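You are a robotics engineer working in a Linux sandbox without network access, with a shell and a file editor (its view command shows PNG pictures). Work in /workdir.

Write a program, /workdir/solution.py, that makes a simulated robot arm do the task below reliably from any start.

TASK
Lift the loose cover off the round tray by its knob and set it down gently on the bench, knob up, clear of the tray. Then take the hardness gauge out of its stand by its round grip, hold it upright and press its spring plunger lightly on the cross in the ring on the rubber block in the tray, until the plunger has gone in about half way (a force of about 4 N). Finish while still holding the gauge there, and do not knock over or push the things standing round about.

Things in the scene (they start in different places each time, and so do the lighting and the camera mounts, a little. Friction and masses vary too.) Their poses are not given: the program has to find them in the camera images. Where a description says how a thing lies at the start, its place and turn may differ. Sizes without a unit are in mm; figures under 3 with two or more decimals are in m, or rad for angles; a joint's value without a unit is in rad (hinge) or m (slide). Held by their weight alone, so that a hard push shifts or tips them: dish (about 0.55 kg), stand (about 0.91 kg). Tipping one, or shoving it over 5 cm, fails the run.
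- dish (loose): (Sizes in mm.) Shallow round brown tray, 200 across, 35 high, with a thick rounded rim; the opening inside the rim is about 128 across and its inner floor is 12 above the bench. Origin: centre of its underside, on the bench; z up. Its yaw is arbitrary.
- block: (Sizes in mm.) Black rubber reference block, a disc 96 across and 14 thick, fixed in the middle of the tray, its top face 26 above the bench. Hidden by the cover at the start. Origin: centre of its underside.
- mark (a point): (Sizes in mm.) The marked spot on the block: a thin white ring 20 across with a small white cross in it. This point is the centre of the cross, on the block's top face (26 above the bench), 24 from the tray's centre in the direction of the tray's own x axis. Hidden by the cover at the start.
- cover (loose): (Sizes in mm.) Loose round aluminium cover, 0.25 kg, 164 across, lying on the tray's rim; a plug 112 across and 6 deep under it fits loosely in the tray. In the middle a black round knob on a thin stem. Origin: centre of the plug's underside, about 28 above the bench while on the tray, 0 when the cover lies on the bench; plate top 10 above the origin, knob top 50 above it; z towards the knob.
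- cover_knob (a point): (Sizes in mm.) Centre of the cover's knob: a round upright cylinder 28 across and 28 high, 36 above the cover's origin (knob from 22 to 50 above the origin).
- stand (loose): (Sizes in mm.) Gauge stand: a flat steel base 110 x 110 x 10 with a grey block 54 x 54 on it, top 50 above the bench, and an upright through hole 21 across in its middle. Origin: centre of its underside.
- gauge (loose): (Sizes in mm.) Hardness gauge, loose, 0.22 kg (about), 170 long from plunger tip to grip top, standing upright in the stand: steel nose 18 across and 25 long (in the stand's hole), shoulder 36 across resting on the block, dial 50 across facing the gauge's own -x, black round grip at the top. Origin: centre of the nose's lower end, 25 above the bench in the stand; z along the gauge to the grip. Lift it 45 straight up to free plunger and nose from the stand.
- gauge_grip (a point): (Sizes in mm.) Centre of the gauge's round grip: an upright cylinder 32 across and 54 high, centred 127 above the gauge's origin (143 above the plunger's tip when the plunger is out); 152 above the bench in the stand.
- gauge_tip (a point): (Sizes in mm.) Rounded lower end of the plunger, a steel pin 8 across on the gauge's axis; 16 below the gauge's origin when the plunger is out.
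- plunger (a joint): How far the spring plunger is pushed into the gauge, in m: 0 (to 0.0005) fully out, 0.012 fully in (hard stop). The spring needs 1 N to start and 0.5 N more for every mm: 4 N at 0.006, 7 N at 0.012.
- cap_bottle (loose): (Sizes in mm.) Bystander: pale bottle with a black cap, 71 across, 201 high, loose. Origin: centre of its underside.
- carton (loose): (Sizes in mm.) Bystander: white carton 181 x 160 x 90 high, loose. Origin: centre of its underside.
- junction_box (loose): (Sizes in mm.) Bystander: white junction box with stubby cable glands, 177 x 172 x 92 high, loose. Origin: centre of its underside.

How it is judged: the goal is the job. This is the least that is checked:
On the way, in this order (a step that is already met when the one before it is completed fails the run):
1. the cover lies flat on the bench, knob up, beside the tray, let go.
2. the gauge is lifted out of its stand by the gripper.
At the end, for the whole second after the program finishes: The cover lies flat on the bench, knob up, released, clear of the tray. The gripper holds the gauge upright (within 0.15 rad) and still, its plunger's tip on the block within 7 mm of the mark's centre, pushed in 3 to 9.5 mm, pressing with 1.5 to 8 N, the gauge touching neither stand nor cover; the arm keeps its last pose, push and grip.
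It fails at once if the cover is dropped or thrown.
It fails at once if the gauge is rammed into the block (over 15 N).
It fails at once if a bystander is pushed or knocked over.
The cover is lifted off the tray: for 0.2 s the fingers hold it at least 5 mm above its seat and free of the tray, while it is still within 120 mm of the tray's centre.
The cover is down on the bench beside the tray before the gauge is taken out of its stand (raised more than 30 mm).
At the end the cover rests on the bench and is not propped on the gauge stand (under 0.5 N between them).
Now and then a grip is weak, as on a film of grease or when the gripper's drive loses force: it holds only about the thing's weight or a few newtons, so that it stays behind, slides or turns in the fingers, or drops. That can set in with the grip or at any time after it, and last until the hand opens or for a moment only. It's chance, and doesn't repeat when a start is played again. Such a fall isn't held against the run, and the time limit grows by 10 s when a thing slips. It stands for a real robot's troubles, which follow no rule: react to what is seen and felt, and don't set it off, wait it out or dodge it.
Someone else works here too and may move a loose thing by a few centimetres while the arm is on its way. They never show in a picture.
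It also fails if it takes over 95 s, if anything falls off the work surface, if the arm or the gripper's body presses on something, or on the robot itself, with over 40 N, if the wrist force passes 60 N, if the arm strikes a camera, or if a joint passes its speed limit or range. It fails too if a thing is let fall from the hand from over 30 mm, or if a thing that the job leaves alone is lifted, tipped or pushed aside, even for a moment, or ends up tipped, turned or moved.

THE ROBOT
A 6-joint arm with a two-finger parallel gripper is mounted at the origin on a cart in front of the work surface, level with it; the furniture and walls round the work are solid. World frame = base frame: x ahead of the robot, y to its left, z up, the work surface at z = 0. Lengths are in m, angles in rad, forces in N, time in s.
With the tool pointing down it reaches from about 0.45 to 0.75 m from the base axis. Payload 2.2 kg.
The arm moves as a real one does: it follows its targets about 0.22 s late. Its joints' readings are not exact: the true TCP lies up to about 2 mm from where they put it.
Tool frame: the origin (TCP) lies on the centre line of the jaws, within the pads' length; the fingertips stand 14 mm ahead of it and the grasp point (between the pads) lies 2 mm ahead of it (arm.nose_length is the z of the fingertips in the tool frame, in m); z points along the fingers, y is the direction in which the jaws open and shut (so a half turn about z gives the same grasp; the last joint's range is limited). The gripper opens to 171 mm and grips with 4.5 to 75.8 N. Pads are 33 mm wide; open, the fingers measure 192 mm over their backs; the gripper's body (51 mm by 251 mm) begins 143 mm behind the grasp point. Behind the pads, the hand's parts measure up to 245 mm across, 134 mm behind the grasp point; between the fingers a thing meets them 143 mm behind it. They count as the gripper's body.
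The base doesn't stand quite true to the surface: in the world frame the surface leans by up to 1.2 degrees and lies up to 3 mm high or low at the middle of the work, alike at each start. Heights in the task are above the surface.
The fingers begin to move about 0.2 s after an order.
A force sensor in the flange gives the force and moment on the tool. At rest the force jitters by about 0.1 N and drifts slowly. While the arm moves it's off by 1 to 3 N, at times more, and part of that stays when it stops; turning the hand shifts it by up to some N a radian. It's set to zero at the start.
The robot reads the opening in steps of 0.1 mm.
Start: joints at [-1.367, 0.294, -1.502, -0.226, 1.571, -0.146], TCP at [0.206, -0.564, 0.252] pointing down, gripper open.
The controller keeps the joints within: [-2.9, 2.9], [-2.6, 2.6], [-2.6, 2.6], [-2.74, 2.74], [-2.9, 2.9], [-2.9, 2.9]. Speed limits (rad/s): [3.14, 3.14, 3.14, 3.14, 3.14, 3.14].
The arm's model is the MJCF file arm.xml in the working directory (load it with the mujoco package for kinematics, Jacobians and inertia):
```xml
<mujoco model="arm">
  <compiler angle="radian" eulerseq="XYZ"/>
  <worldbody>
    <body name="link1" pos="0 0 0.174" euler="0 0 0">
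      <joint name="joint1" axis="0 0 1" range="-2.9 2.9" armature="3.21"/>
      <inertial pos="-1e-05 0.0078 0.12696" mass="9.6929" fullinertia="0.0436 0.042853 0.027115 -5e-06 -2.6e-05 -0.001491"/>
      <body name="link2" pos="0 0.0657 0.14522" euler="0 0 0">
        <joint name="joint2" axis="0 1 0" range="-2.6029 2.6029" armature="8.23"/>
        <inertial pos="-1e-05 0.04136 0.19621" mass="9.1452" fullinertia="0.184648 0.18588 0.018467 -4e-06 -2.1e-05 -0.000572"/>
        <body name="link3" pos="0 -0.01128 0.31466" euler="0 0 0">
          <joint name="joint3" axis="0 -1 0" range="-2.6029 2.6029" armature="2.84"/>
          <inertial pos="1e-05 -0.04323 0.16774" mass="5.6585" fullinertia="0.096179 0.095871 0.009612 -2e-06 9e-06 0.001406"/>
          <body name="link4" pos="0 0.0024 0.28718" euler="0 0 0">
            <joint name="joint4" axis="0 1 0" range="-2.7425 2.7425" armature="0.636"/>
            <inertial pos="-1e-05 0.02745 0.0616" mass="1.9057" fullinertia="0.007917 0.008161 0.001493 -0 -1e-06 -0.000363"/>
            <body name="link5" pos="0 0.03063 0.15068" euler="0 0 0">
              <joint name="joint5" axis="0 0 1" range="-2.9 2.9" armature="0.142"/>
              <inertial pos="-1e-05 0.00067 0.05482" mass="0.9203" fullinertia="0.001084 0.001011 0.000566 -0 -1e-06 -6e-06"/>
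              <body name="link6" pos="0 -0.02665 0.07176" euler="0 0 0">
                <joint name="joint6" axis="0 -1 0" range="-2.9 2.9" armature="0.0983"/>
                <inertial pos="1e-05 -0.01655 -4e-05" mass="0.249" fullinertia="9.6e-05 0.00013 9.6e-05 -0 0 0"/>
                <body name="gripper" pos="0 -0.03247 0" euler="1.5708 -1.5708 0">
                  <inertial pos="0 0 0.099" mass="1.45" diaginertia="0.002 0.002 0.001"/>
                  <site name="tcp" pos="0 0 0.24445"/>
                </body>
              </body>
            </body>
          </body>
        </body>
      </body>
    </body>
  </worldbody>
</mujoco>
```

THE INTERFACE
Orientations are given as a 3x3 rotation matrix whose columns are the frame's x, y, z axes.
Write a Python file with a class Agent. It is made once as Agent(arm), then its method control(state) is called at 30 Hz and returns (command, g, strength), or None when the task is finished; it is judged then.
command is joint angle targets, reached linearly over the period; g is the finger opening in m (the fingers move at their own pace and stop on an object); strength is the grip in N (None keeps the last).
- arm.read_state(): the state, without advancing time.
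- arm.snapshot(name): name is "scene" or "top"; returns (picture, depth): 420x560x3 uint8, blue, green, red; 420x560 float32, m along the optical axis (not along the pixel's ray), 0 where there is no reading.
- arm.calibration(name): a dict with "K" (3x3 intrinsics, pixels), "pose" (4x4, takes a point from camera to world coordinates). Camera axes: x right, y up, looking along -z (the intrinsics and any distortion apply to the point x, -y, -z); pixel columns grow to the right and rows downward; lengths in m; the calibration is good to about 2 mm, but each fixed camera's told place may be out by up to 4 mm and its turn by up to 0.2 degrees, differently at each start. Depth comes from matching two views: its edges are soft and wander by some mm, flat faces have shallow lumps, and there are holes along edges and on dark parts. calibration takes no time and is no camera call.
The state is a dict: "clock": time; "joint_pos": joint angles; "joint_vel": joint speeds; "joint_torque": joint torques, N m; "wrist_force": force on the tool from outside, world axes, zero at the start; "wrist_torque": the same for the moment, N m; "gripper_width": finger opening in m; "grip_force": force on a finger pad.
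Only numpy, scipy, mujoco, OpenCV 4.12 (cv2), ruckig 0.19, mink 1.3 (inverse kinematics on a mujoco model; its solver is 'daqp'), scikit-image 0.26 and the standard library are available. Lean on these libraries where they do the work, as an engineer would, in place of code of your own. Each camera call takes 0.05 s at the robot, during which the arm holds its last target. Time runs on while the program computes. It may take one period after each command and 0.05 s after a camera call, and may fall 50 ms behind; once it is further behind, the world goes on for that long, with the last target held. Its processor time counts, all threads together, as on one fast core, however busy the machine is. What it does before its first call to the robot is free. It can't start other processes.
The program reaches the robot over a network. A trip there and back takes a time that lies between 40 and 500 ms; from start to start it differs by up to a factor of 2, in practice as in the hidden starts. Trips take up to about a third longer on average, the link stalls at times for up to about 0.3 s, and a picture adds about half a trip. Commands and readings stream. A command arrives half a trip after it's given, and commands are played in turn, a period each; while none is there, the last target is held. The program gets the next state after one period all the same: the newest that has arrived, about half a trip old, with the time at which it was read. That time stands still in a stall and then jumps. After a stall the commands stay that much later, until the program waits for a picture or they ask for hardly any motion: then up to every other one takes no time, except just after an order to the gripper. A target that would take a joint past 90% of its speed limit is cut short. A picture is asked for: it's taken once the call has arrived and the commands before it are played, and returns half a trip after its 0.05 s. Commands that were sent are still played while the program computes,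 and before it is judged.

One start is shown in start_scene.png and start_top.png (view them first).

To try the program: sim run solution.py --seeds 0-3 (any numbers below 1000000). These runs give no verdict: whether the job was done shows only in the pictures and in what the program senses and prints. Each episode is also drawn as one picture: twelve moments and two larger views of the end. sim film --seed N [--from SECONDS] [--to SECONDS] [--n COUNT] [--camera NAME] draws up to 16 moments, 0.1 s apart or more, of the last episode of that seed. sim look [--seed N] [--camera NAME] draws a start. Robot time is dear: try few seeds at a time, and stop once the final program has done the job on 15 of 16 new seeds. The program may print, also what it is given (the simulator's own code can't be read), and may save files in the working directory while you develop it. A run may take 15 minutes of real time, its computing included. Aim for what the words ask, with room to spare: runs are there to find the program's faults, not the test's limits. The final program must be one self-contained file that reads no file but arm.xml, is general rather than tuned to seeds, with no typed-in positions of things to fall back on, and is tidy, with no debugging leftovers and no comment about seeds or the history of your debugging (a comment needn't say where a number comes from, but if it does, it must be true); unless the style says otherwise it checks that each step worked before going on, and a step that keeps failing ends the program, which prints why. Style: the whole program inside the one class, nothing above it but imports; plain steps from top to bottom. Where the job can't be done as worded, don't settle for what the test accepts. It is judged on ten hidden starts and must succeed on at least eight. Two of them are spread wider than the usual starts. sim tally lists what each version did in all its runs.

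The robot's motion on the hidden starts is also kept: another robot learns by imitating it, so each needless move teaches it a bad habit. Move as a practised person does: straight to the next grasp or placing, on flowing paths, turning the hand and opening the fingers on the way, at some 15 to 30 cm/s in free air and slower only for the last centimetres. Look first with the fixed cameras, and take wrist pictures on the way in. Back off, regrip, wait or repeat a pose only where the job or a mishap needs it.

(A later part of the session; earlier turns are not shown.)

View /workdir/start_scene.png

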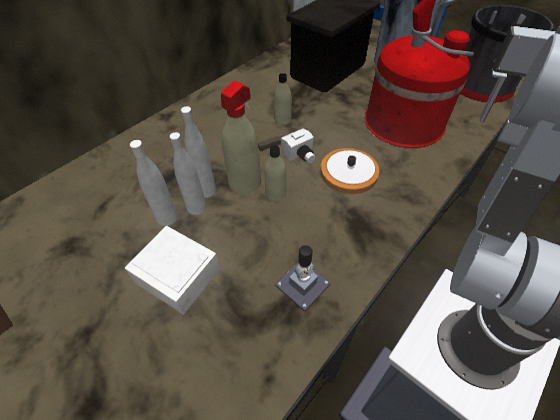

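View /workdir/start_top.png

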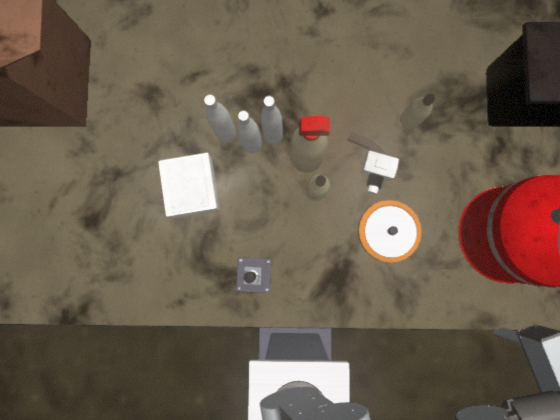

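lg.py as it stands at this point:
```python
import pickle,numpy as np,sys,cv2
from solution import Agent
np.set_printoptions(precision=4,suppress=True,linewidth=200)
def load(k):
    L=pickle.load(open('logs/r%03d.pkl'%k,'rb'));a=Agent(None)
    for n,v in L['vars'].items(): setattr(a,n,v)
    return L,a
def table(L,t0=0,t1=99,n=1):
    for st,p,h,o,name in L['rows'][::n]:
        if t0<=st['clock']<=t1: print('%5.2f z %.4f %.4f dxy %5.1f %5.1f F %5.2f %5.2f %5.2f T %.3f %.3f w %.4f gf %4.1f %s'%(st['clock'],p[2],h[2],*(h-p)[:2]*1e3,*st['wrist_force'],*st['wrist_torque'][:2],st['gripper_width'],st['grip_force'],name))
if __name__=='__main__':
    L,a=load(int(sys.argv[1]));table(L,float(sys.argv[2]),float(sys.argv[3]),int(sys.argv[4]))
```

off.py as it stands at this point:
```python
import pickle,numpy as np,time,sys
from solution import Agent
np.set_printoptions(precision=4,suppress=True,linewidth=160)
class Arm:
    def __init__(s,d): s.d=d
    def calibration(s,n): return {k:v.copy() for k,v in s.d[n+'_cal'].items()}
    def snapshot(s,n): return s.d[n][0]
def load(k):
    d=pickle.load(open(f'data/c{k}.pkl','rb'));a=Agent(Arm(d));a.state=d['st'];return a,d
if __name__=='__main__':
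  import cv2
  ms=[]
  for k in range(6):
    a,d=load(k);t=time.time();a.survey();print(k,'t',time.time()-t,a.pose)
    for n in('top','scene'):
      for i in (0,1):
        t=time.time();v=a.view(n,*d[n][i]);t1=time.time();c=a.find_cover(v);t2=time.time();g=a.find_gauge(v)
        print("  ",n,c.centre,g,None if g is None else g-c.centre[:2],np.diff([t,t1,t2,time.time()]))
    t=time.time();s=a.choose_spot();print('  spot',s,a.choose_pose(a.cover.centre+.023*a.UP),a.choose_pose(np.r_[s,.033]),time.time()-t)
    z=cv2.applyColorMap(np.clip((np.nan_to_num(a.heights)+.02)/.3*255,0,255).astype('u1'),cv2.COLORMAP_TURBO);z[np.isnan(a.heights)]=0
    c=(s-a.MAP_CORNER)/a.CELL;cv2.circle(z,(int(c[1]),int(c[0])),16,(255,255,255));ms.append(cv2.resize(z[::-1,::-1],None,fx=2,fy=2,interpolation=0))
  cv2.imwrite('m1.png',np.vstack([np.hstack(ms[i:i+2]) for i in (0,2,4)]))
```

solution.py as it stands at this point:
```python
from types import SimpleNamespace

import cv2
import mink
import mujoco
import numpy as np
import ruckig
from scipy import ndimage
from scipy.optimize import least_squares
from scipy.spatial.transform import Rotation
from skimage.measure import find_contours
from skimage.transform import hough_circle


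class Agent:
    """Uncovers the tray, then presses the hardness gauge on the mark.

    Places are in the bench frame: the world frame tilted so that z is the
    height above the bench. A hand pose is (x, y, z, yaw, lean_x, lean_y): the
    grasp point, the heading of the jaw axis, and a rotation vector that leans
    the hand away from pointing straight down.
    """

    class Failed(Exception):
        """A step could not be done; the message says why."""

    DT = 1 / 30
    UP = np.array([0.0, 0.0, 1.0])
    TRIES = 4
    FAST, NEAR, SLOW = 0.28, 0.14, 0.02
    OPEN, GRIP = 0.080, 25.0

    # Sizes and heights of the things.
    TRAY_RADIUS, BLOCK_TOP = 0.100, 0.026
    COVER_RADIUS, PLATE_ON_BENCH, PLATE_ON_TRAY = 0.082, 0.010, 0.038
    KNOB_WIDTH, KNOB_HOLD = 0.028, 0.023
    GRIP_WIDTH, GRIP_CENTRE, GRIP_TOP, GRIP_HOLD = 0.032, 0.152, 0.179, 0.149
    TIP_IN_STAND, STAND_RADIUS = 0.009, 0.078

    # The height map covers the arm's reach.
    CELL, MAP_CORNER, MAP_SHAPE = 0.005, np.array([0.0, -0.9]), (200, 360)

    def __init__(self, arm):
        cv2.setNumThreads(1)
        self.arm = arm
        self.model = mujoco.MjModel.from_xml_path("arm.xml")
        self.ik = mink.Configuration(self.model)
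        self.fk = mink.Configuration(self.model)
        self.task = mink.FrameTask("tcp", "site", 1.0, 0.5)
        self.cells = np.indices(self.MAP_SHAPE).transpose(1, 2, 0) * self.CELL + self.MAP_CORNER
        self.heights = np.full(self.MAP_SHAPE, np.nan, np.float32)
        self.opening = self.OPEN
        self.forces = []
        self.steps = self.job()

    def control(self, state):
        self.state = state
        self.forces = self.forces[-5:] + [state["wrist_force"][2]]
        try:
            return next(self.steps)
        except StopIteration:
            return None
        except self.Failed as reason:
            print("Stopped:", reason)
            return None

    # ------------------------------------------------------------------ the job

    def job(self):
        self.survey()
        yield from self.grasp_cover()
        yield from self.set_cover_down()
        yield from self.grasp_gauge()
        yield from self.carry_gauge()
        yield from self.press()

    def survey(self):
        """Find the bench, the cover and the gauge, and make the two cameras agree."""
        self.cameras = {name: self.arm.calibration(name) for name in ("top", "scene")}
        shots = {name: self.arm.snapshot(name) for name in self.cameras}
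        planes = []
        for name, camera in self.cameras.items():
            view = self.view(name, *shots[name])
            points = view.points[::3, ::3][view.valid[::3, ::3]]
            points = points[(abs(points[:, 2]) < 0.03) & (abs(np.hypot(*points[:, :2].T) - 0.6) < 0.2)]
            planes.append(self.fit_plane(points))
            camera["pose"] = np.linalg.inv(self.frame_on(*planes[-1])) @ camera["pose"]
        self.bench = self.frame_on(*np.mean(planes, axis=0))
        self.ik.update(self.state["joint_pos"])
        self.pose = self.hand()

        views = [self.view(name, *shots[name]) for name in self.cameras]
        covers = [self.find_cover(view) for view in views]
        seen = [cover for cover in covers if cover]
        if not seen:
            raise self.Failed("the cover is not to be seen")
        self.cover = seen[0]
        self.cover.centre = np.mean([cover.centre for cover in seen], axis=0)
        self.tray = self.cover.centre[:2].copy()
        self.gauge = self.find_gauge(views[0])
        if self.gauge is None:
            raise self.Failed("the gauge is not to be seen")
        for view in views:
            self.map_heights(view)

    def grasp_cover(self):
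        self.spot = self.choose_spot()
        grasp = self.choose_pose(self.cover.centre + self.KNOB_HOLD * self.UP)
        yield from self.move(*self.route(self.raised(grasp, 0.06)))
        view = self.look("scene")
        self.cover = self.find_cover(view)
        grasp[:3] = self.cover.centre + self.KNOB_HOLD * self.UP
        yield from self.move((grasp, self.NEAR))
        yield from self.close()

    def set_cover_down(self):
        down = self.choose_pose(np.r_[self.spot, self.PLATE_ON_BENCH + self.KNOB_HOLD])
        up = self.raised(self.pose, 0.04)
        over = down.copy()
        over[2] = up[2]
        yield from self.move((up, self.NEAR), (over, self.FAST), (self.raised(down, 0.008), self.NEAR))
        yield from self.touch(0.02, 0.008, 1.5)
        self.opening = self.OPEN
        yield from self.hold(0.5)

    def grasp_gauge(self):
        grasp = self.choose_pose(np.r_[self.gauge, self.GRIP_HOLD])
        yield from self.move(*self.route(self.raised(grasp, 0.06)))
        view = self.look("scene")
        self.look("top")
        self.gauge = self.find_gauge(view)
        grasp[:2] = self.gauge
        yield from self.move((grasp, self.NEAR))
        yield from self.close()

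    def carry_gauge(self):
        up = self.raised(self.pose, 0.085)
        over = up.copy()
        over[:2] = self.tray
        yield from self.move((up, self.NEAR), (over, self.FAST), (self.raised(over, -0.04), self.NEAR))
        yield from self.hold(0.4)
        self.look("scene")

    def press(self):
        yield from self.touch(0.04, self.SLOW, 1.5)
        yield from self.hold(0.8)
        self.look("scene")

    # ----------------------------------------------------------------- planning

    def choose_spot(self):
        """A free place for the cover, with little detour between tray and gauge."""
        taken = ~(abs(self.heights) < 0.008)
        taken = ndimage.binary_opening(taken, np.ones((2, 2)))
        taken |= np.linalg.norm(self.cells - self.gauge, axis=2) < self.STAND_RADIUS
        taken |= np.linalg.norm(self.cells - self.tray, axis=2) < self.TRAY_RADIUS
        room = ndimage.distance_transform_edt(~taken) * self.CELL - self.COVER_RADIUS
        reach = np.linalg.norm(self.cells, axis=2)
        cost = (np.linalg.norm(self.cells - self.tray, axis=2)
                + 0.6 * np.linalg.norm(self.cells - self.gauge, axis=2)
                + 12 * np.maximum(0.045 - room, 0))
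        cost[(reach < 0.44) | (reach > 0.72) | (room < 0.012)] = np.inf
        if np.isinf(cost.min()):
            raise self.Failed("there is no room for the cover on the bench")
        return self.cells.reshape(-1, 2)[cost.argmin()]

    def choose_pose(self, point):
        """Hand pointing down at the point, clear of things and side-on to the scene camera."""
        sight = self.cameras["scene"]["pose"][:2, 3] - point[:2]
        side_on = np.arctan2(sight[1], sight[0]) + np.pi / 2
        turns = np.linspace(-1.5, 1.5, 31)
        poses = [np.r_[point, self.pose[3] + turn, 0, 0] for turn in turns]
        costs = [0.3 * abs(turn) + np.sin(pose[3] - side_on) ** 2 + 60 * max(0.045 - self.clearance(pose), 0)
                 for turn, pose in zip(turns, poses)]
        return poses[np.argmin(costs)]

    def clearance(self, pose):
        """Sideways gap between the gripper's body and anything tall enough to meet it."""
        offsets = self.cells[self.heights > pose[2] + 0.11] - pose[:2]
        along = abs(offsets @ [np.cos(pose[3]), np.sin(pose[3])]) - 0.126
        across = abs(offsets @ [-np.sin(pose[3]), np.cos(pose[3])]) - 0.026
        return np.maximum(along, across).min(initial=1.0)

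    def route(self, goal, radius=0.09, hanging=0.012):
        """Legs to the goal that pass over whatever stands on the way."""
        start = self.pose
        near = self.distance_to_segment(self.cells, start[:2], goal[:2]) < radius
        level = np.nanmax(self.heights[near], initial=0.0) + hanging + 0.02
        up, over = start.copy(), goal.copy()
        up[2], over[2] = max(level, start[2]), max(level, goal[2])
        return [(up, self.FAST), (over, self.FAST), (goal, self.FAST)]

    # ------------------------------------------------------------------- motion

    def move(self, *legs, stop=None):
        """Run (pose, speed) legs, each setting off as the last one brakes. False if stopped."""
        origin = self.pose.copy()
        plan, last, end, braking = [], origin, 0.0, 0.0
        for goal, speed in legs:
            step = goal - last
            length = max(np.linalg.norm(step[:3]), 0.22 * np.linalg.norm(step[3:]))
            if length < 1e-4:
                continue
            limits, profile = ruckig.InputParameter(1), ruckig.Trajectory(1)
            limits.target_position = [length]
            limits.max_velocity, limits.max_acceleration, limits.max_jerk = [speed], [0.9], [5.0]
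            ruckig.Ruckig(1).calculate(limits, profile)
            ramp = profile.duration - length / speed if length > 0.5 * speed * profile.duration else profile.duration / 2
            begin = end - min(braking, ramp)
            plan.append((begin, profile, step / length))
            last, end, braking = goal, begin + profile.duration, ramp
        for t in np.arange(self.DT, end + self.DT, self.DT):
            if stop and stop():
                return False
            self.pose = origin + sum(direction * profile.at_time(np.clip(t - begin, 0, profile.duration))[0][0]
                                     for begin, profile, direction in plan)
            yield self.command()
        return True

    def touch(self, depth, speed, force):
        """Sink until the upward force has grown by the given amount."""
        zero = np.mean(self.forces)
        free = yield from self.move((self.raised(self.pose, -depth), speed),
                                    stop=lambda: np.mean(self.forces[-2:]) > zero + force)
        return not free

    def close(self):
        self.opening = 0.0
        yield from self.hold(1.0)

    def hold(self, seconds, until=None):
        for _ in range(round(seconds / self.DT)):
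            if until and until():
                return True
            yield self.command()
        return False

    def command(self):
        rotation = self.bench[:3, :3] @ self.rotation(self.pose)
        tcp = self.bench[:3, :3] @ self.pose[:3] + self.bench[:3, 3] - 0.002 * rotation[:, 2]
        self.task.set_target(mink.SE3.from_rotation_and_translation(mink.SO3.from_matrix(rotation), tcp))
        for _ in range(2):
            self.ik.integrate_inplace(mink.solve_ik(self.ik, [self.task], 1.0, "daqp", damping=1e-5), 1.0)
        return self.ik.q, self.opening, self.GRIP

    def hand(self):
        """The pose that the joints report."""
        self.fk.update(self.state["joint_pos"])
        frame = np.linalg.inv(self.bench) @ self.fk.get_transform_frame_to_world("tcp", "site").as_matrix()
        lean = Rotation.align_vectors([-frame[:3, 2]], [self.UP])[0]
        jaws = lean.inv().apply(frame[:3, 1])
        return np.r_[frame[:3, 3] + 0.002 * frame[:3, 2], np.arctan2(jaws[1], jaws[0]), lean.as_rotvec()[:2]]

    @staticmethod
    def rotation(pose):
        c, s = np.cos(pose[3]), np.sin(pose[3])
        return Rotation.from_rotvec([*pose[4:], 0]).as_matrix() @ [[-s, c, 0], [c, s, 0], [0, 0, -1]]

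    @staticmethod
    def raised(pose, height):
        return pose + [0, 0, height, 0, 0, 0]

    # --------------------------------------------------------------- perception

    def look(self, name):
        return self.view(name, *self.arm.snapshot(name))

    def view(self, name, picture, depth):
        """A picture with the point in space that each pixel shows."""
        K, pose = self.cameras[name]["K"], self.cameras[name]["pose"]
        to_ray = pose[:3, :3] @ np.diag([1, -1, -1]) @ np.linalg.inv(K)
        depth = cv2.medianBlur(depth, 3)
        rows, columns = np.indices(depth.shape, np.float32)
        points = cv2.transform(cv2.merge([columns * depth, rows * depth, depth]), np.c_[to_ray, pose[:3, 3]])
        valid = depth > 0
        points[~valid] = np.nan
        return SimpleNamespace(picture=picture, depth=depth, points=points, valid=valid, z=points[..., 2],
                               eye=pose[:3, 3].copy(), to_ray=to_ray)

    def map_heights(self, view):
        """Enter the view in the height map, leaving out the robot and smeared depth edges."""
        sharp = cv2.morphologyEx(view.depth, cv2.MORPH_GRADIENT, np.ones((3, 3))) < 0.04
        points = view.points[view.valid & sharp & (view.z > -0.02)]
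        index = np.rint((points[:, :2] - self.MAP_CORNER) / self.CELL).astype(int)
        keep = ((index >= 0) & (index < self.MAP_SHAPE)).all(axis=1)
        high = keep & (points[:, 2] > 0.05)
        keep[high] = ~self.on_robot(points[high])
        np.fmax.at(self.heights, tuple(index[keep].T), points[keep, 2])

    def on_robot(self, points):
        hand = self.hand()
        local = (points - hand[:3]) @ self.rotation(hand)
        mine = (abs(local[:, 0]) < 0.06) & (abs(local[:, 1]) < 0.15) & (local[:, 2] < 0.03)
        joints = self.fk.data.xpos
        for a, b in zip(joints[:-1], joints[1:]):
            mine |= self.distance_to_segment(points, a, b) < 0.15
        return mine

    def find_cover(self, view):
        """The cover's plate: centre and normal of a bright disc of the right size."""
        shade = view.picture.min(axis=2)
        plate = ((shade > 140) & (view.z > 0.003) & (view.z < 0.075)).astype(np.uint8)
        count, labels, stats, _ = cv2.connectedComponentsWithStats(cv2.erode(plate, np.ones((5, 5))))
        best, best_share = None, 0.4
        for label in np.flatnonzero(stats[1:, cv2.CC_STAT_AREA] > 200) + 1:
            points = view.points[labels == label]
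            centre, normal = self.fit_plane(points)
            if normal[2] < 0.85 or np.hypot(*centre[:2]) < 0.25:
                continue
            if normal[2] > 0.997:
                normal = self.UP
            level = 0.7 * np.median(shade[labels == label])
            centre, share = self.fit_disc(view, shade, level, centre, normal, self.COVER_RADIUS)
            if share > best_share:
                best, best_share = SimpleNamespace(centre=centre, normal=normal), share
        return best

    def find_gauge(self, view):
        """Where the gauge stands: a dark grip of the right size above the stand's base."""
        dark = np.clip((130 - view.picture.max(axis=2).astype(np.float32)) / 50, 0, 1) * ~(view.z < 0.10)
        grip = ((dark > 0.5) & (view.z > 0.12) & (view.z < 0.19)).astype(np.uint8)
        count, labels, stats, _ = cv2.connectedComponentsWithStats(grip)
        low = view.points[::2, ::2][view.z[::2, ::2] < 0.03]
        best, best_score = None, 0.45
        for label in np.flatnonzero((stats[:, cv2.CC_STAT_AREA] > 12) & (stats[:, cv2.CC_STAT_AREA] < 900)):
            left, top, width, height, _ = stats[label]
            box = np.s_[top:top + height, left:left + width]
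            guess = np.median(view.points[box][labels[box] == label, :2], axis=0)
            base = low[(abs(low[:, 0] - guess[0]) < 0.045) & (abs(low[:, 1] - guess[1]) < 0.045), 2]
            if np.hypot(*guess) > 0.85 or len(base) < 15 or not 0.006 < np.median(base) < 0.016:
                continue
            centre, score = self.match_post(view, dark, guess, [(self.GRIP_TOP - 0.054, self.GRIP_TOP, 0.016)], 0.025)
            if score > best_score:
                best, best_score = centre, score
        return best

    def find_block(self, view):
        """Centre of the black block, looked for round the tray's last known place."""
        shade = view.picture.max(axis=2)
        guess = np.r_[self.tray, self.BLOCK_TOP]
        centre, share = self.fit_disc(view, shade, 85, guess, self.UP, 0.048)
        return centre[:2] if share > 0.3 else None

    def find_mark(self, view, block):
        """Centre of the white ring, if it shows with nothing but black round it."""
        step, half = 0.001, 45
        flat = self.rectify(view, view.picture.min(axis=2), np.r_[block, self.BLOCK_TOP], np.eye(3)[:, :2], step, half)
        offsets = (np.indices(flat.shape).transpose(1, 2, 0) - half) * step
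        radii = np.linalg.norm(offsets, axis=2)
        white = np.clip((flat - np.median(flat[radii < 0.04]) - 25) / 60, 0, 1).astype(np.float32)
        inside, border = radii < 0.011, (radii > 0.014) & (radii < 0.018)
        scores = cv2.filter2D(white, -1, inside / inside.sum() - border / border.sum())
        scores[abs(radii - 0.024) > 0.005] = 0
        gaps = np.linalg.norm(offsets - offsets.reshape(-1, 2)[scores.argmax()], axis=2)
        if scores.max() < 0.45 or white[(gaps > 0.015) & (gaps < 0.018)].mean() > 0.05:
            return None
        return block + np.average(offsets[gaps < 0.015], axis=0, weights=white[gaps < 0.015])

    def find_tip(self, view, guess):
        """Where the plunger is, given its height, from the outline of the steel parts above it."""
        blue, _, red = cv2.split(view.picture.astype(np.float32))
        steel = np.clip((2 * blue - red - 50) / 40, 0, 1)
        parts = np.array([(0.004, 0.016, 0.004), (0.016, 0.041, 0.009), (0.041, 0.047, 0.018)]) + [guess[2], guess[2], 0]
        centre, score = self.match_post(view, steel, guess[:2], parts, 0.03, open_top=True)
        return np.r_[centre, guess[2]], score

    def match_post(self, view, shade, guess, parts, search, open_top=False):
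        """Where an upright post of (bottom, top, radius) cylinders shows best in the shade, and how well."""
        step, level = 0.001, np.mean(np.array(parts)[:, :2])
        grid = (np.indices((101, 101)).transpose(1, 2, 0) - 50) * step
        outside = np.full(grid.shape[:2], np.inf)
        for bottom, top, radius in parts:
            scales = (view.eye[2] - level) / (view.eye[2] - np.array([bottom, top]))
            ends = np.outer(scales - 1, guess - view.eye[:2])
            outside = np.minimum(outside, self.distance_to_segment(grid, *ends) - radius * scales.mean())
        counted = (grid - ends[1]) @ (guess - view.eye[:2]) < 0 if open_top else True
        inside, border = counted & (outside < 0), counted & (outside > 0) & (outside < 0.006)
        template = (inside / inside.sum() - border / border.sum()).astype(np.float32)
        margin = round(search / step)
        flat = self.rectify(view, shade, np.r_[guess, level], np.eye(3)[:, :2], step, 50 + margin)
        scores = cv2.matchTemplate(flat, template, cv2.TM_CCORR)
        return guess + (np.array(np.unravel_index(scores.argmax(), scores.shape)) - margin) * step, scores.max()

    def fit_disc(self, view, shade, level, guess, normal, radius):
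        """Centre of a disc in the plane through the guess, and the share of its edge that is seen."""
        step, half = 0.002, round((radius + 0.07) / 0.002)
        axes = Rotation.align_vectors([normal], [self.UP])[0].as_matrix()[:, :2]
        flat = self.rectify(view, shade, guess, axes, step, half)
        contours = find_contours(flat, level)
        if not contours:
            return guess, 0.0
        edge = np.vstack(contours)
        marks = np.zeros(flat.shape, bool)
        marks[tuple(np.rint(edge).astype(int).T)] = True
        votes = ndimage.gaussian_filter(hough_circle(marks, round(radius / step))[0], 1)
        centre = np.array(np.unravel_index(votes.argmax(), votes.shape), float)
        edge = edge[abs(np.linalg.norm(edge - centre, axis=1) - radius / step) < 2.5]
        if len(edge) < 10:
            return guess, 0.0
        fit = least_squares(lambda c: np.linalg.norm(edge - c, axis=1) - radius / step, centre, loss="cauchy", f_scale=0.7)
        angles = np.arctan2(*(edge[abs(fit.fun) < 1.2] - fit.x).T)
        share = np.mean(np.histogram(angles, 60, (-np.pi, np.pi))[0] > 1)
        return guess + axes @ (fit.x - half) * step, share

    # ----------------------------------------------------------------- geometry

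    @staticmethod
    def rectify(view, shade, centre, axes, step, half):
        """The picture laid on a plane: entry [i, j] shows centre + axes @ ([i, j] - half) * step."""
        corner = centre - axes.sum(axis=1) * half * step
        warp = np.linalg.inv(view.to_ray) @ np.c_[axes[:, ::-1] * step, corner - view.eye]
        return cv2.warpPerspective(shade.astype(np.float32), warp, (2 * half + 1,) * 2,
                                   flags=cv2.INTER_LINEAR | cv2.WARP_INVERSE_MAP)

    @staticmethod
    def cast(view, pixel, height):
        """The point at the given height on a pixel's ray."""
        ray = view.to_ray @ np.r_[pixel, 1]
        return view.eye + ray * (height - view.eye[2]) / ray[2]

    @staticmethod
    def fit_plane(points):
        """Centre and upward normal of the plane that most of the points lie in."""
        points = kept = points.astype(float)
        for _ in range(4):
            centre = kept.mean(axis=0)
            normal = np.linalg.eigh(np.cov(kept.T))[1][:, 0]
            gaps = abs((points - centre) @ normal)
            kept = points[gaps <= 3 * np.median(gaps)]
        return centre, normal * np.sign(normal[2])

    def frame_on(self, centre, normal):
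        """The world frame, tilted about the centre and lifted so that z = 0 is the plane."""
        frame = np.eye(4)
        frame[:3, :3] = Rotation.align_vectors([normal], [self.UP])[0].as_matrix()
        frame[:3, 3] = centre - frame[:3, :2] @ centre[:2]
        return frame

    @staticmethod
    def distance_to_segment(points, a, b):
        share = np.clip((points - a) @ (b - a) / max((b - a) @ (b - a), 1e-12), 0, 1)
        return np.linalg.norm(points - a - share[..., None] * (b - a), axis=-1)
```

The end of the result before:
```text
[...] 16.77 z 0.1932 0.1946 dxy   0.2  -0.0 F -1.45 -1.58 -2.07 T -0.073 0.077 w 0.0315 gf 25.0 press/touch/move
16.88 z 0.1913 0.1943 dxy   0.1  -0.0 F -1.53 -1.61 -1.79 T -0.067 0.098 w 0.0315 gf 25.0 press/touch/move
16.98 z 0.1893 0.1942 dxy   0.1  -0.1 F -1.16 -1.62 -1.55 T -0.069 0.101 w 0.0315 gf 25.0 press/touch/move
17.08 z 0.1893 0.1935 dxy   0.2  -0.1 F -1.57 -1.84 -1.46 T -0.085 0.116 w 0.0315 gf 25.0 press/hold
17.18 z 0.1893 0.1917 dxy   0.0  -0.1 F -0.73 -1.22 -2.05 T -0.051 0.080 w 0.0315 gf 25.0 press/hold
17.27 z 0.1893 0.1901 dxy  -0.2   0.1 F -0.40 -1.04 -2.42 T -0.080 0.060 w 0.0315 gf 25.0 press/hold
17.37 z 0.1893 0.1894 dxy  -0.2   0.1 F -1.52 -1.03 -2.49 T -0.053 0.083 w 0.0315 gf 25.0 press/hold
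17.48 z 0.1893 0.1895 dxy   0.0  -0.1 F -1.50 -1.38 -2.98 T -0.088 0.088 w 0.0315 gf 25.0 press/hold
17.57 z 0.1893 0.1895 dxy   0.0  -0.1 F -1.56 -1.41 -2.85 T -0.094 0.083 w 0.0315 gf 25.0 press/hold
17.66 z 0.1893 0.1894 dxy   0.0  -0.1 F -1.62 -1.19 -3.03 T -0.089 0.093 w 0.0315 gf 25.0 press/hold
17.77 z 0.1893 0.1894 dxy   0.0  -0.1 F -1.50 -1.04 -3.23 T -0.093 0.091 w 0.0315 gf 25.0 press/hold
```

```bash
cd /workdir; python - <<'E'
s=open('solution.py').read()
a=s.index('    class Failed');b=s.index('    def hand(self)')
s=s[:a]+'''    class Mishap(Exception):
        """A step went wrong; the message says how."""

    DT = 1 / 30
    UP = np.array([0.0, 0.0, 1.0])
    TRIES = 4
    FAST, NEAR = 0.28, 0.15
    OPEN = 0.080

    # Sizes, and heights above the bench. A "hold" is where the grasp point goes.
    TRAY_RADIUS, BLOCK_TOP = 0.100, 0.026
    COVER_RADIUS, PLATE_ON_BENCH, PLATE_ON_TRAY = 0.082, 0.010, 0.038
    KNOB_WIDTH, KNOB_HOLD_ABOVE_PLATE = 0.028, 0.022
    GRIP_WIDTH, GRIP_TOP, GRIP_HOLD = 0.032, 0.179, 0.147
    TIP_IN_STAND, STAND_RADIUS = 0.009, 0.078
    PRESS_DEPTH, SPRING_START, SPRING_RATE = 0.006, 1.0, 500.0

    # The height map covers the arm's reach.
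    CELL, MAP_CORNER, MAP_SHAPE = 0.005, np.array([0.0, -0.9]), (200, 360)

    def __init__(self, arm):
        cv2.setNumThreads(1)
        self.arm = arm
        self.model = mujoco.MjModel.from_xml_path("arm.xml")
        self.ik = mink.Configuration(self.model)
        self.fk = mink.Configuration(self.model)
        self.task = mink.FrameTask("tcp", "site", 1.0, 0.5)
        self.cells = np.indices(self.MAP_SHAPE).transpose(1, 2, 0) * self.CELL + self.MAP_CORNER
        self.heights = np.full(self.MAP_SHAPE, np.nan, np.float32)
        self.opening, self.strength, self.held_width = self.OPEN, 20.0, 0.0
        self.mark = None
        self.felt = []
        self.steps = self.job()

    def control(self, state):
        self.state = state
        self.felt.append(state["wrist_force"][2])
        try:
            return next(self.steps, None)
        except self.Mishap as reason:
            print("Stopped:", reason)
            return None

    # ------------------------------------------------------------------ the job

    def job(self):
        self.survey()
        for _ in range(self.TRIES + 1):
            try:
                if not self.cover_is_aside():
                    yield from self.grasp_cover()
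                    yield from self.set_cover_down()
                yield from self.grasp_gauge()
                yield from self.carry_gauge()
                yield from self.press_mark()
                return
            except self.Mishap as reason:
                print("Mishap:", reason)
            yield from self.take_stock()
        raise self.Mishap("too many mishaps")

    def survey(self):
        """Find the bench, the cover and the gauge, and make the two cameras agree."""
        self.cameras = {name: self.arm.calibration(name) for name in ("top", "scene")}
        shots = {name: self.arm.snapshot(name) for name in self.cameras}
        planes = []
        for name, camera in self.cameras.items():
            points = self.view(name, *shots[name]).points[::3, ::3].reshape(-1, 3)
            planes.append(self.fit_plane(points[(abs(points[:, 2]) < 0.03) & (abs(np.hypot(*points.T[:2]) - 0.6) < 0.2)]))
            camera["pose"] = np.linalg.inv(self.frame_on(*planes[-1])) @ camera["pose"]
        self.bench = self.frame_on(*np.mean(planes, axis=0))
        self.ik.update(self.state["joint_pos"])
        self.pose = self.hand()
        self.start = self.pose.copy()

        covers = [self.find_cover(self.view(name, *shots[name])) for name in self.cameras]
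        if all(covers):
            middle = np.mean([cover.centre for cover in covers], axis=0)
            for camera, cover in zip(self.cameras.values(), covers):
                camera["pose"][:2, 3] += (middle - cover.centre)[:2]
        self.cover = self.gauge = None
        for name in self.cameras:
            view = self.view(name, *shots[name])
            self.map_heights(view)
            self.cover = self.cover or self.find_cover(view)
            self.gauge = self.gauge or self.find_gauge(view)
        if not (self.cover and self.gauge):
            raise self.Mishap("the cover or the gauge is not to be seen")
        self.tray, self.stand = self.cover.centre[:2], self.gauge.hold[:2]

    def grasp_cover(self):
        """Come over the knob, check that it is still there, and grip it."""
        for _ in range(self.TRIES):
            grasp = self.choose_pose(self.cover.hold, self.cover.normal)
            yield from self.move(*self.route(self.backed(grasp, 0.055)))
            self.update(self.look("scene"))
            if np.linalg.norm(self.cover.hold - grasp[:3]) < 0.012:
                break
        grasp[:3] = self.cover.hold
        yield from self.grip(grasp, self.KNOB_WIDTH, 18.0)

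    def set_cover_down(self):
        """Carry the cover low to a free place, lower it until the bench bears it, and let go."""
        down = self.choose_pose(np.r_[self.choose_spot(), self.PLATE_ON_BENCH + self.KNOB_HOLD_ABOVE_PLATE], self.UP)
        lifted, over = self.raised(self.pose, 0.04), self.raised(down, 0.06)
        self.forget(self.cover.centre[:2], self.COVER_RADIUS + 0.01)
        legs = [(lifted, self.NEAR), *self.route(over, lifted, self.COVER_RADIUS + 0.015, 0.032),
                (self.raised(down, 0.008), 0.10), (self.raised(down, -0.008), 0.012)]

        def landed():
            return np.linalg.norm(self.pose[:3] - down[:3]) < 0.04 and self.force() > self.empty_force + 1.5

        for _ in range(self.TRIES):
            yield from self.move(*legs, stop=landed)
            self.pose[2] = max(self.pose[2], self.hand()[2] - 0.001)
            if self.pose[2] > down[2] + 0.004:
                yield from self.hold(0.4)
            if self.force() > self.empty_force:
                break
            legs = [(self.raised(self.pose, -0.012), 0.012)]
        else:
            raise self.Mishap("the cover did not meet the bench")
        yield from self.release()
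        self.cover = self.cover_at(np.r_[down[:2], self.PLATE_ON_BENCH], self.UP)
        self.heights[np.linalg.norm(self.cells - down[:2], axis=2) < 0.02] = 0.05

    def grasp_gauge(self):
        """Come over the gauge, check it, the cover and the mark in a picture, and grip it."""
        for _ in range(self.TRIES):
            grasp = self.choose_pose(self.gauge.hold, self.UP)
            yield from self.move(*self.route(self.backed(grasp, 0.068)))
            self.update(self.look("scene"))
            if not self.cover_is_aside():
                raise self.Mishap("the cover does not lie flat and clear")
            if np.linalg.norm(self.gauge.hold - grasp[:3]) < 0.012:
                break
        grasp[:3] = self.gauge.hold
        yield from self.grip(grasp, self.GRIP_WIDTH, 35.0)
        self.tip = np.array([0, 0, self.TIP_IN_STAND - self.GRIP_HOLD])

    def carry_gauge(self):
        """Draw the gauge straight out of the stand and bring it over the block."""
        lifted = self.raised(self.pose, 0.085)
        self.forget(self.gauge.hold[:2], 0.04)
        hover = self.hover_pose()
        over = hover.copy()
        over[2] = lifted[2] - 0.015
        yield from self.move((lifted, self.NEAR), *self.route(over, lifted, 0.05, -self.tip[2]), (hover, 0.10))

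    def press_mark(self):
        """Aim plunger at mark in one picture, so that camera errors cancel, then press and check."""
        for _ in range(self.TRIES):
            yield from self.settle()
            view = self.look("scene")
            hand = self.hand()[:3]
            self.update_mark(view)
            tip = self.find_tip(view, hand + self.tip)
            if self.mark is not None and tip is not None:
                # A gauge that looks out of place may have slid down, and would touch early.
                speed = 0.03 if np.linalg.norm(tip - hand - self.tip) < 0.008 else 0.012
                self.tip = tip - hand
                yield from self.press(speed)
                tip = self.find_tip(view, hand + self.tip)
                self.tip = self.tip if tip is None else tip - hand
                self.update_mark(self.look("scene"))
                if self.mark is not None and np.linalg.norm(self.hand()[:2] + self.tip[:2] - self.mark) < 0.003:
                    return
            print("The plunger is not on the mark; aiming again.")
            hover = self.hover_pose()
            yield from self.move((np.r_[self.pose[:2], hover[2:]], 0.10), (hover, self.NEAR))
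        raise self.Mishap("the plunger could not be brought onto the mark")

    def press(self, speed):
        """Lower the plunger onto the mark until its spring is half compressed."""
        touch = np.r_[np.r_[self.mark, self.BLOCK_TOP] - self.tip, self.pose[3:]]
        free = self.force(6)
        legs = [(np.r_[touch[:2], self.pose[2:]], 0.10), (self.raised(touch, 0.008), speed),
                (self.raised(touch, -self.PRESS_DEPTH), 0.012)]
        self.trace = []

        def loaded():
            self.trace.append((self.hand()[2], self.felt[-1]))
            return self.force() > free + 4.5

        for _ in range(2 * self.TRIES):
            if not (yield from self.move(*legs, stop=loaded)):
                self.pose[2] = self.hand()[2]
            yield from self.hold(0.55, each=loaded)
            contact = self.contact_height(np.array(self.trace), touch[2])
            self.tip[2] = self.BLOCK_TOP - contact
            short = self.hand()[2] - contact + self.PRESS_DEPTH
            if abs(short) < 0.0012:
                return
            legs = [(self.raised(self.pose, -short), 0.012)]
        raise self.Mishap("the plunger's force would not settle")

    def contact_height(self, trace, expected):
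        """The hand height at first touch: the spring's law fitted to the (height, force) trace."""
        heights, forces = trace[trace[:, 0] < trace[-1, 0] + 0.02].T
        candidates = heights.min() + np.arange(0, 0.012, 0.0002)
        depths = candidates[:, None] - heights
        misfit = np.var(forces - (depths > 0) * (self.SPRING_START + self.SPRING_RATE * depths), axis=1)
        return candidates[misfit.argmin()]

    def take_stock(self):
        """After a mishap: open the hand, lift it clear, and see where things are now."""
        yield from self.release()
        yield from self.move((self.raised(self.pose, 0.05), self.NEAR))
        self.update(self.look("scene"))

    # ----------------------------------------------------------------- planning

    def cover_is_aside(self):
        centre = self.cover.centre
        return (self.cover.normal[2] == 1 and abs(centre[2] - self.PLATE_ON_BENCH) < 0.005
                and np.linalg.norm(centre[:2] - self.tray) > self.COVER_RADIUS + self.TRAY_RADIUS + 0.005
                and np.linalg.norm(centre[:2] - self.stand) > self.COVER_RADIUS + self.STAND_RADIUS)

    def choose_spot(self):
        """A free place for the cover, with a clear way there and little detour to the gauge."""
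        here = self.cover.centre[:2]
        others = np.linalg.norm(self.cells - here, axis=2) > self.COVER_RADIUS + 0.01
        taken = ndimage.binary_opening(others & ~(abs(self.heights) < 0.008), np.ones((2, 2)))
        taken |= np.linalg.norm(self.cells - self.stand, axis=2) < self.STAND_RADIUS
        taken |= np.linalg.norm(self.cells - self.tray, axis=2) < self.TRAY_RADIUS
        room = ndimage.distance_transform_edt(~taken) * self.CELL - self.COVER_RADIUS
        reach = np.linalg.norm(self.cells, axis=2)
        usable = (reach > 0.44) & (reach < 0.72) & (room > 0.012)
        if not usable.any():
            raise self.Mishap("there is no room for the cover on the bench")
        spots, room = self.cells[usable], room[usable]
        ways = here + np.linspace(0.3, 1, 6)[:, None, None] * (spots - here)
        gaps = ndimage.distance_transform_edt(~(others & (self.heights > 0.045))) * self.CELL - self.COVER_RADIUS
        gap = gaps[self.cell_of(ways)].min(axis=0)
        cost = (np.linalg.norm(spots - here, axis=1) + 0.6 * np.linalg.norm(spots - self.stand, axis=1)
                + 12 * np.maximum(0.04 - room, 0) + 8 * np.maximum(0.05 - gap, 0))
        return spots[cost.argmin()]

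    def choose_pose(self, point, normal):
        """Hand at the point, coming along the normal, clear of things and side-on to the scene camera."""
        sight = self.cameras["scene"]["pose"][:2, 3] - point[:2]
        side_on = np.arctan2(sight[1], sight[0]) + np.pi / 2
        lean = self.tilt_to(normal).as_rotvec()[:2]
        poses = [np.r_[point, self.pose[3] + turn, lean] for turn in np.linspace(-1.5, 1.5, 31)]
        return min(poses, key=lambda pose: 0.4 * abs(pose[3] - self.pose[3]) + np.sin(pose[3] - side_on) ** 2
                   + 60 * max(0.045 - self.clearance(pose), 0))

    def hover_pose(self):
        """Plunger above the mark, but a little beyond it, where it leaves the mark in view."""
        aim, beyond = (self.tray, 0.035) if self.mark is None else (self.mark, 0.008)
        away = aim - self.cameras["scene"]["pose"][:2, 3]
        point = np.r_[aim + beyond * away / np.linalg.norm(away), self.BLOCK_TOP + 0.035] - self.tip
        pose = np.r_[point, self.pose[3:]]
        return pose if self.clearance(self.raised(pose, -0.04)) > 0.03 else self.choose_pose(point, self.UP)

    def clearance(self, pose):
        """Sideways gap between the gripper's body and anything tall enough to meet it."""
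        body = self.backed(pose, 0.134)
        offsets = self.cells[self.heights > body[2] - 0.025] - body[:2]
        along = abs(offsets @ [np.cos(pose[3]), np.sin(pose[3])]) - 0.126
        across = abs(offsets @ [-np.sin(pose[3]), np.cos(pose[3])]) - 0.026
        return np.maximum(along, across).min(initial=1.0)

    def route(self, goal, start=None, radius=0.075, hanging=0.012):
        """Legs to the goal: straight if hand and load are clear, else over what is in the way."""
        start = self.pose if start is None else start
        line = np.linspace(start, goal, 25)
        near = (self.heights > 0.02) & (self.distance_to_segment(self.cells, start[:2], goal[:2]) < 0.15)
        gaps = np.linalg.norm(self.cells[near] - line[:, None, :2], axis=2)
        heights = self.heights[near] + 0.02
        needed = np.maximum((gaps < radius) * (heights + hanging), (gaps < 0.15) * (heights - 0.134)).max(axis=1, initial=0)
        line[[0, -1], 2] = np.maximum(line[[0, -1], 2], needed[[0, -1]])
        line[:, 2] = np.linspace(line[0, 2], line[-1, 2], len(line))
        blocked = np.flatnonzero(needed > line[:, 2] + 0.002)
        crest = line[[blocked[0] - 1, blocked[-1] + 1]] if len(blocked) else line[:0]
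        crest[:, 2] = needed[blocked].max(initial=0)
        return [(pose, self.FAST) for pose in (line[0], *crest, line[-1], goal)]

    # ------------------------------------------------------------------- motion

    def grip(self, grasp, width, strength):
        """Reach the last centimetres, close the fingers, and check what they hold."""
        before = self.force(6)
        if not (yield from self.move((grasp, self.NEAR), stop=lambda: self.force() > before + 10)):
            self.pose = self.raised(self.hand(), 0.005)
            raise self.Mishap("the fingers ran into something")
        self.opening, self.strength = 0.0, strength
        yield from self.hold(0.5)
        self.empty_force = self.force(6)
        yield from self.hold(1.0, until=lambda: self.state["grip_force"] > 0.8 * strength)
        yield from self.hold(0.1)
        if abs(self.state["gripper_width"] - width) > 0.004 or self.state["grip_force"] < 0.6 * strength:
            raise self.Mishap("the fingers have no firm hold")
        self.held_width = width

    def release(self):
        opened = min(self.state["gripper_width"] + 0.004, self.OPEN - 0.002)
        self.opening, self.held_width = self.OPEN, 0.0
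        yield from self.hold(1.0, until=lambda: self.state["gripper_width"] > opened)

    def move(self, *legs, stop=None):
        """Run (pose, speed) legs, each setting off as the last one brakes. False if stopped."""
        origin = self.pose.copy()
        plan, last, end, braking = [], origin, 0.0, 0.0
        for goal, speed in legs:
            step = goal - last
            length = max(np.linalg.norm(step[:3]), 0.22 * np.linalg.norm(step[3:]))
            if length < 1e-4:
                continue
            limits, profile = ruckig.InputParameter(1), ruckig.Trajectory(1)
            limits.target_position = [length]
            limits.max_velocity, limits.max_acceleration, limits.max_jerk = [speed], [0.9], [5.0]
            ruckig.Ruckig(1).calculate(limits, profile)
            ramp = min(profile.duration - length / speed, profile.duration / 2)
            begin = end - min(braking, ramp)
            plan.append((begin, profile, step / length))
            last, end, braking = goal, begin + profile.duration, ramp
        for t in np.arange(self.DT, end + self.DT, self.DT):
            if stop and stop():
                return False
            self.pose = origin + sum(direction * profile.at_time(np.clip(t - begin, 0, profile.duration))[0][0]
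                                     for begin, profile, direction in plan)
            yield self.command()
        return True

    def settle(self):
        yield from self.hold(1.0, until=lambda: np.linalg.norm(self.hand()[:3] - self.pose[:3]) < 0.003)

    def hold(self, seconds, until=None, each=None):
        for _ in range(round(seconds / self.DT)):
            if each:
                each()
            if until and until():
                return
            yield self.command()

    def command(self):
        """This period's order to the robot, provided that the fingers still hold their load."""
        if self.state["gripper_width"] < self.held_width - 0.007:
            raise self.Mishap("the load slipped out of the fingers")
        rotation = self.bench[:3, :3] @ self.rotation(self.pose)
        tcp = self.bench[:3, :3] @ self.pose[:3] + self.bench[:3, 3] - 0.002 * rotation[:, 2]
        self.task.set_target(mink.SE3.from_rotation_and_translation(mink.SO3.from_matrix(rotation), tcp))
        for _ in range(2):
            self.ik.integrate_inplace(mink.solve_ik(self.ik, [self.task], 1.0, "daqp", damping=1e-5), 1.0)
        return self.ik.q, self.opening, self.strength

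    def force(self, readings=3):
        """Upward force on the tool, averaged over the last readings."""
        return np.mean(self.felt[-readings:])

'''+s[b:]
s=s.replace('''        lean = Rotation.align_vectors([-frame[:3, 2]], [self.UP])[0]
        jaws = lean.inv().apply(frame[:3, 1])
        return np.r_[frame[:3, 3] + 0.002 * frame[:3, 2], np.arctan2(jaws[1], jaws[0]), lean.as_rotvec()[:2]]
''','''        lean = self.tilt_to(-frame[:3, 2])
        jaws = lean.inv().apply(frame[:3, 1])
        yaw = self.pose[3] + np.angle((jaws[0] + 1j * jaws[1]) * np.exp(-1j * self.pose[3]))
        return np.r_[frame[:3, 3] + 0.002 * frame[:3, 2], yaw, lean.as_rotvec()[:2]]
''')
s=s.replace("        self.mark = None\n        self.felt","        self.pose, self.mark = np.zeros(6), None\n        self.felt")
s=s.replace('''    # --------------------------------------------------------------- perception
''','''    def backed(self, pose, distance):
        """The pose drawn back along the fingers."""
        return pose - np.r_[distance * self.rotation(pose)[:, 2], 0, 0, 0]

    # --------------------------------------------------------------- perception

    def update(self, view):
        """Take in whatever the view shows; what it hides keeps its last known place."""
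        self.map_heights(view)
        cover, gauge = self.find_cover(view), self.find_gauge(view)
        if gauge:
            self.gauge, self.stand = gauge, gauge.hold[:2]
        if cover:
            self.cover = cover
        if cover and cover.normal[2] == 1 and abs(cover.centre[2] - self.PLATE_ON_TRAY) < 0.004:
            self.tray = cover.centre[:2]
        else:
            self.update_mark(view)

    def update_mark(self, view):
        """Follow the tray by its block. A hidden mark is kept only if the block has not moved."""
        block = self.find_block(view)
        if block is not None:
            mark = self.find_mark(view, block)
            if mark is not None or np.linalg.norm(block - self.tray) > 0.005:
                self.tray, self.mark = block, mark
''')
a=s.index('    def map_heights');b=s.index('    def on_robot')
s=s[:a]+'''    def map_heights(self, view):
        """Enter the view in the height map, leaving out the robot and smeared depth edges."""
        sharp = cv2.morphologyEx(view.depth, cv2.MORPH_GRADIENT, np.ones((3, 3))) < 0.04
        x, y = view.points[..., 0], view.points[..., 1]
        points = view.points[sharp & (view.z > -0.02) & (x > 0) & (x < 0.99) & (abs(y) < 0.89)]
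        high = points[:, 2] > 0.05
        points = np.vstack([points[~high], points[high][~self.on_robot(points[high])]])
        seen = np.full_like(self.heights, np.nan)
        np.fmax.at(seen, self.cell_of(points[:, :2]), points[:, 2])
        self.heights = np.where(seen < 0.008, seen, np.fmax(self.heights, seen))

    def forget(self, centre, radius):
        """Take a thing that is being carried off out of the height map."""
        under = np.linalg.norm(self.cells - centre, axis=2) < radius
        self.heights[under] = np.minimum(self.heights[under], 0.04)

    def cell_of(self, places):
        return tuple(np.moveaxis(np.rint((places - self.MAP_CORNER) / self.CELL).astype(int), -1, 0))

'''+s[b:]
s=s.replace("best, best_share = SimpleNamespace(centre=centre, normal=normal), share\n        return best\n","""best, best_share = self.cover_at(centre, normal), share
        return best

    def cover_at(self, centre, normal):
        return SimpleNamespace(centre=centre, normal=normal, hold=centre + self.KNOB_HOLD_ABOVE_PLATE * normal)
""")
s=s.replace("best, best_score = centre, score","best, best_score = SimpleNamespace(hold=np.r_[centre, self.GRIP_HOLD]), score")
a=s.index('        shade = view.picture.max(axis=2)\n        guess = np.r_[self.tray');b=s.index('    def find_mark')
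s=s[:a]+'''        black = np.clip((95 - view.picture.max(axis=2).astype(np.float32)) / 30, 0, 1) * ~(abs(view.z - 0.025) > 0.02)
        centre, score = self.match_post(view, black, self.tray, [(0.012, self.BLOCK_TOP, 0.048)], 0.07)
        return centre if score > 0.5 else None

'''+s[b:]
s=s.replace("return np.r_[centre, guess[2]], score","return np.r_[centre, guess[2]] if score > 0.45 else None")
s=s.replace("grid = (np.indices((101, 101)).transpose(1, 2, 0) - 50) * step","grid = (np.indices((141, 141)).transpose(1, 2, 0) - 70) * step").replace("step, 50 + margin)","step, 70 + margin)")
s=s.replace("Rotation.align_vectors([normal], [self.UP])[0]","self.tilt_to(normal)")
s=s.replace('''    def frame_on(''','''    def tilt_to(self, normal):
        """The shortest rotation that takes the vertical to the normal."""
        return Rotation.align_vectors([normal], [self.UP])[0]

    def frame_on(''')
open('solution.py','w').write(s)
E
python -c "
from lg import *
import time
for k in (0,1):
  L,a=load(k);a.gauge=None
  for j,(n,(im,dep),st,i) in enumerate(L['pics']):
    v=a.view(n,im,dep);a.state=st;h=a.hand()
    t=time.time();b=a.find_block(v);m=None if b is None else a.find_mark(v,b);t=time.time()-t
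    t1=time.time();a.map_heights(v);t1=time.time()-t1
    print(k,j,n,'block',b,'mark',m,None if m is None else np.linalg.norm(m-b),round(t,3),t1)
"
cat > fake.py <<'E'
from off import *
for k in range(6):
    a,d=load(k);a.survey();print(k,a.cover.centre,a.gauge.hold)
    g=a.choose_pose(a.cover.hold,a.UP);t=time.time();r=a.route(a.backed(g,.055));print(np.array([x[0][:4] for x in r]),time.time()-t)
    a.pose=g;sp=a.choose_spot();dn=a.choose_pose(np.r_[sp,.032],a.UP);a.forget(a.cover.centre[:2],.092)
    print(np.array([x[0][:4] for x in a.route(a.raised(dn,.06),a.raised(g,.04),.097,.032)]));a.pose=dn
    a.heights[np.linalg.norm(a.cells - dn[:2], axis=2) < 0.02] = 0.05
    g=a.choose_pose(a.gauge.hold,a.UP);print(np.array([x[0][:4] for x in a.route(a.backed(g,.068))]))
E
python fake.py
```

```text
0 0 top block None mark None None 0.023 0.03640627861022949
0 1 scene block None mark None None 0.022 0.03170919418334961
0 2 scene block None mark None None 0.022 0.03792309761047363
0 3 scene block [0.5009 0.1854] mark [0.4923 0.1629] 0.024080826209679093 0.038 0.03371453285217285
0 4 top block [0.4949 0.1904] mark [0.4864 0.1681] 0.023857842456837537 0.038 0.03003978729248047
0 5 scene block [0.4999 0.1854] mark [0.4924 0.1629] 0.023749664891124272 0.037 0.04007530212402344
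0 6 scene block [0.4999 0.1854] mark None None 0.037 0.036876678466796875
1 0 top block None mark None None 0.022 0.03349590301513672
1 1 scene block None mark None None 0.022 0.03250479698181152
1 2 scene block None mark None None 0.022 0.03503251075744629
1 3 scene block None mark None None 0.022 0.03489971160888672
1 4 top block [ 0.5058 -0.2426] mark [ 0.5065 -0.2666] 0.02399783812610165 0.037 0.027250051498413086
1 5 scene block [ 0.5078 -0.2436] mark [ 0.5093 -0.268 ] 0.02439621555714381 0.038 0.03516507148742676
1 6 scene block [ 0.5078 -0.2436] mark [ 0.5086 -0.2679] 0.024328715613482453 0.038 0.03415060043334961
0 [0.4842 0.1052 0.0368] [ 0.5103 -0.1816  0.147 ]
[[ 0.2039 -0.5523  0.2534 -2.7917]
 [ 0.4842  0.1052  0.1138 -2.6917]
 [ 0.4842  0.1052  0.1138 -2.6917]] 0.004537343978881836
[[ 0.4842  0.1052  0.0988 -2.6917]
 [ 0.385   0.305   0.092  -2.4917]
 [ 0.385   0.305   0.092  -2.4917]]
[[ 0.385   0.305   0.082  -2.4917]
 [ 0.4842 -0.0802  0.2131 -2.4917]
 [ 0.5103 -0.1816  0.2131 -2.4917]
 [ 0.5103 -0.1816  0.215  -2.4917]
 [ 0.5103 -0.1816  0.215  -2.4917]]
1 [0.4969 0.1854 0.0371] [ 0.4947 -0.1919  0.147 ]
[[ 0.2043 -0.5521  0.2571 -2.7918]
 [ 0.4969  0.1854  0.1141 -2.5918]
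 [ 0.4969  0.1854  0.1141 -2.5918]] 0.006860971450805664
[[ 0.4969  0.1854  0.0991 -2.5918]
 [ 0.44   -0.015   0.092  -2.5918]
 [ 0.44   -0.015   0.092  -2.5918]]
[[ 0.44   -0.015   0.082  -2.5918]
 [ 0.4651 -0.0961  0.2136 -2.5918]
 [ 0.4947 -0.1919  0.2136 -2.5918]
 [ 0.4947 -0.1919  0.215  -2.5918]
 [ 0.4947 -0.1919  0.215  -2.5918]]
2 [ 0.4976 -0.0543  0.0367] [0.3904 0.2609 0.147 ]
[[ 0.2041 -0.5528  0.2522 -2.7918]
 [ 0.4976 -0.0543  0.1137 -2.3918]
 [ 0.4976 -0.0543  0.1137 -2.3918]] 0.004239082336425781
[[ 0.4976 -0.0543  0.0987 -2.3918]
 [ 0.385  -0.26    0.092  -2.6918]
 [ 0.385  -0.26    0.092  -2.6918]]
[[ 0.385  -0.26    0.082  -2.6918]
 [ 0.3893  0.1523  0.2123 -2.6918]
 [ 0.3904  0.2609  0.2123 -2.6918]
 [ 0.3904  0.2609  0.215  -2.6918]
 [ 0.3904  0.2609  0.215  -2.6918]]
3 [ 0.5078 -0.2456  0.0369] [0.5695 0.1982 0.147 ]
[[ 0.2042 -0.5529  0.2528 -2.7917]
 [ 0.5078 -0.2456  0.1139 -2.7917]
 [ 0.5078 -0.2456  0.1139 -2.7917]] 0.004232168197631836
[[ 0.5078 -0.2456  0.0989 -2.7917]
 [ 0.53   -0.02    0.092  -2.1917]
 [ 0.53   -0.02    0.092  -2.1917]]
[[ 0.53   -0.02    0.082  -2.1917]
 [ 0.553   0.1073  0.2151 -2.1917]
 [ 0.5695  0.1982  0.2151 -2.1917]
 [ 0.5695  0.1982  0.2151 -2.1917]
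 [ 0.5695  0.1982  0.215  -2.1917]]
4 [ 0.5723 -0.2229  0.037 ] [0.46   0.0491 0.147 ]
[[ 0.2047 -0.5529  0.25   -2.7919]
 [ 0.5723 -0.2229  0.114  -2.7919]
 [ 0.5723 -0.2229  0.114  -2.7919]] 0.004473686218261719
[[ 0.5723 -0.2229  0.099  -2.7919]
 [ 0.38   -0.335   0.092  -2.7919]
 [ 0.38   -0.335   0.092  -2.7919]]
[[ 0.38   -0.335   0.082  -2.7919]
 [ 0.44   -0.0469  0.2142 -2.7919]
 [ 0.46    0.0491  0.2142 -2.7919]
 [ 0.46    0.0491  0.215  -2.7919]
 [ 0.46    0.0491  0.215  -2.7919]]
5 [ 0.4978 -0.2115  0.037 ] [0.3562 0.2823 0.147 ]
[[ 0.2046 -0.5528  0.2525 -2.7918]
 [ 0.4978 -0.2115  0.114  -2.7918]
 [ 0.4978 -0.2115  0.114  -2.7918]] 0.00431513786315918
[[ 0.4978 -0.2115  0.099  -2.7918]
 [ 0.45    0.005   0.092  -2.7918]
 [ 0.45    0.005   0.092  -2.7918]]
[[ 0.45    0.005   0.082  -2.7918]
 [ 0.3875  0.1899  0.2145 -2.6585]
 [ 0.3562  0.2823  0.2145 -2.5918]
 [ 0.3562  0.2823  0.215  -2.5918]
 [ 0.3562  0.2823  0.215  -2.5918]]
```

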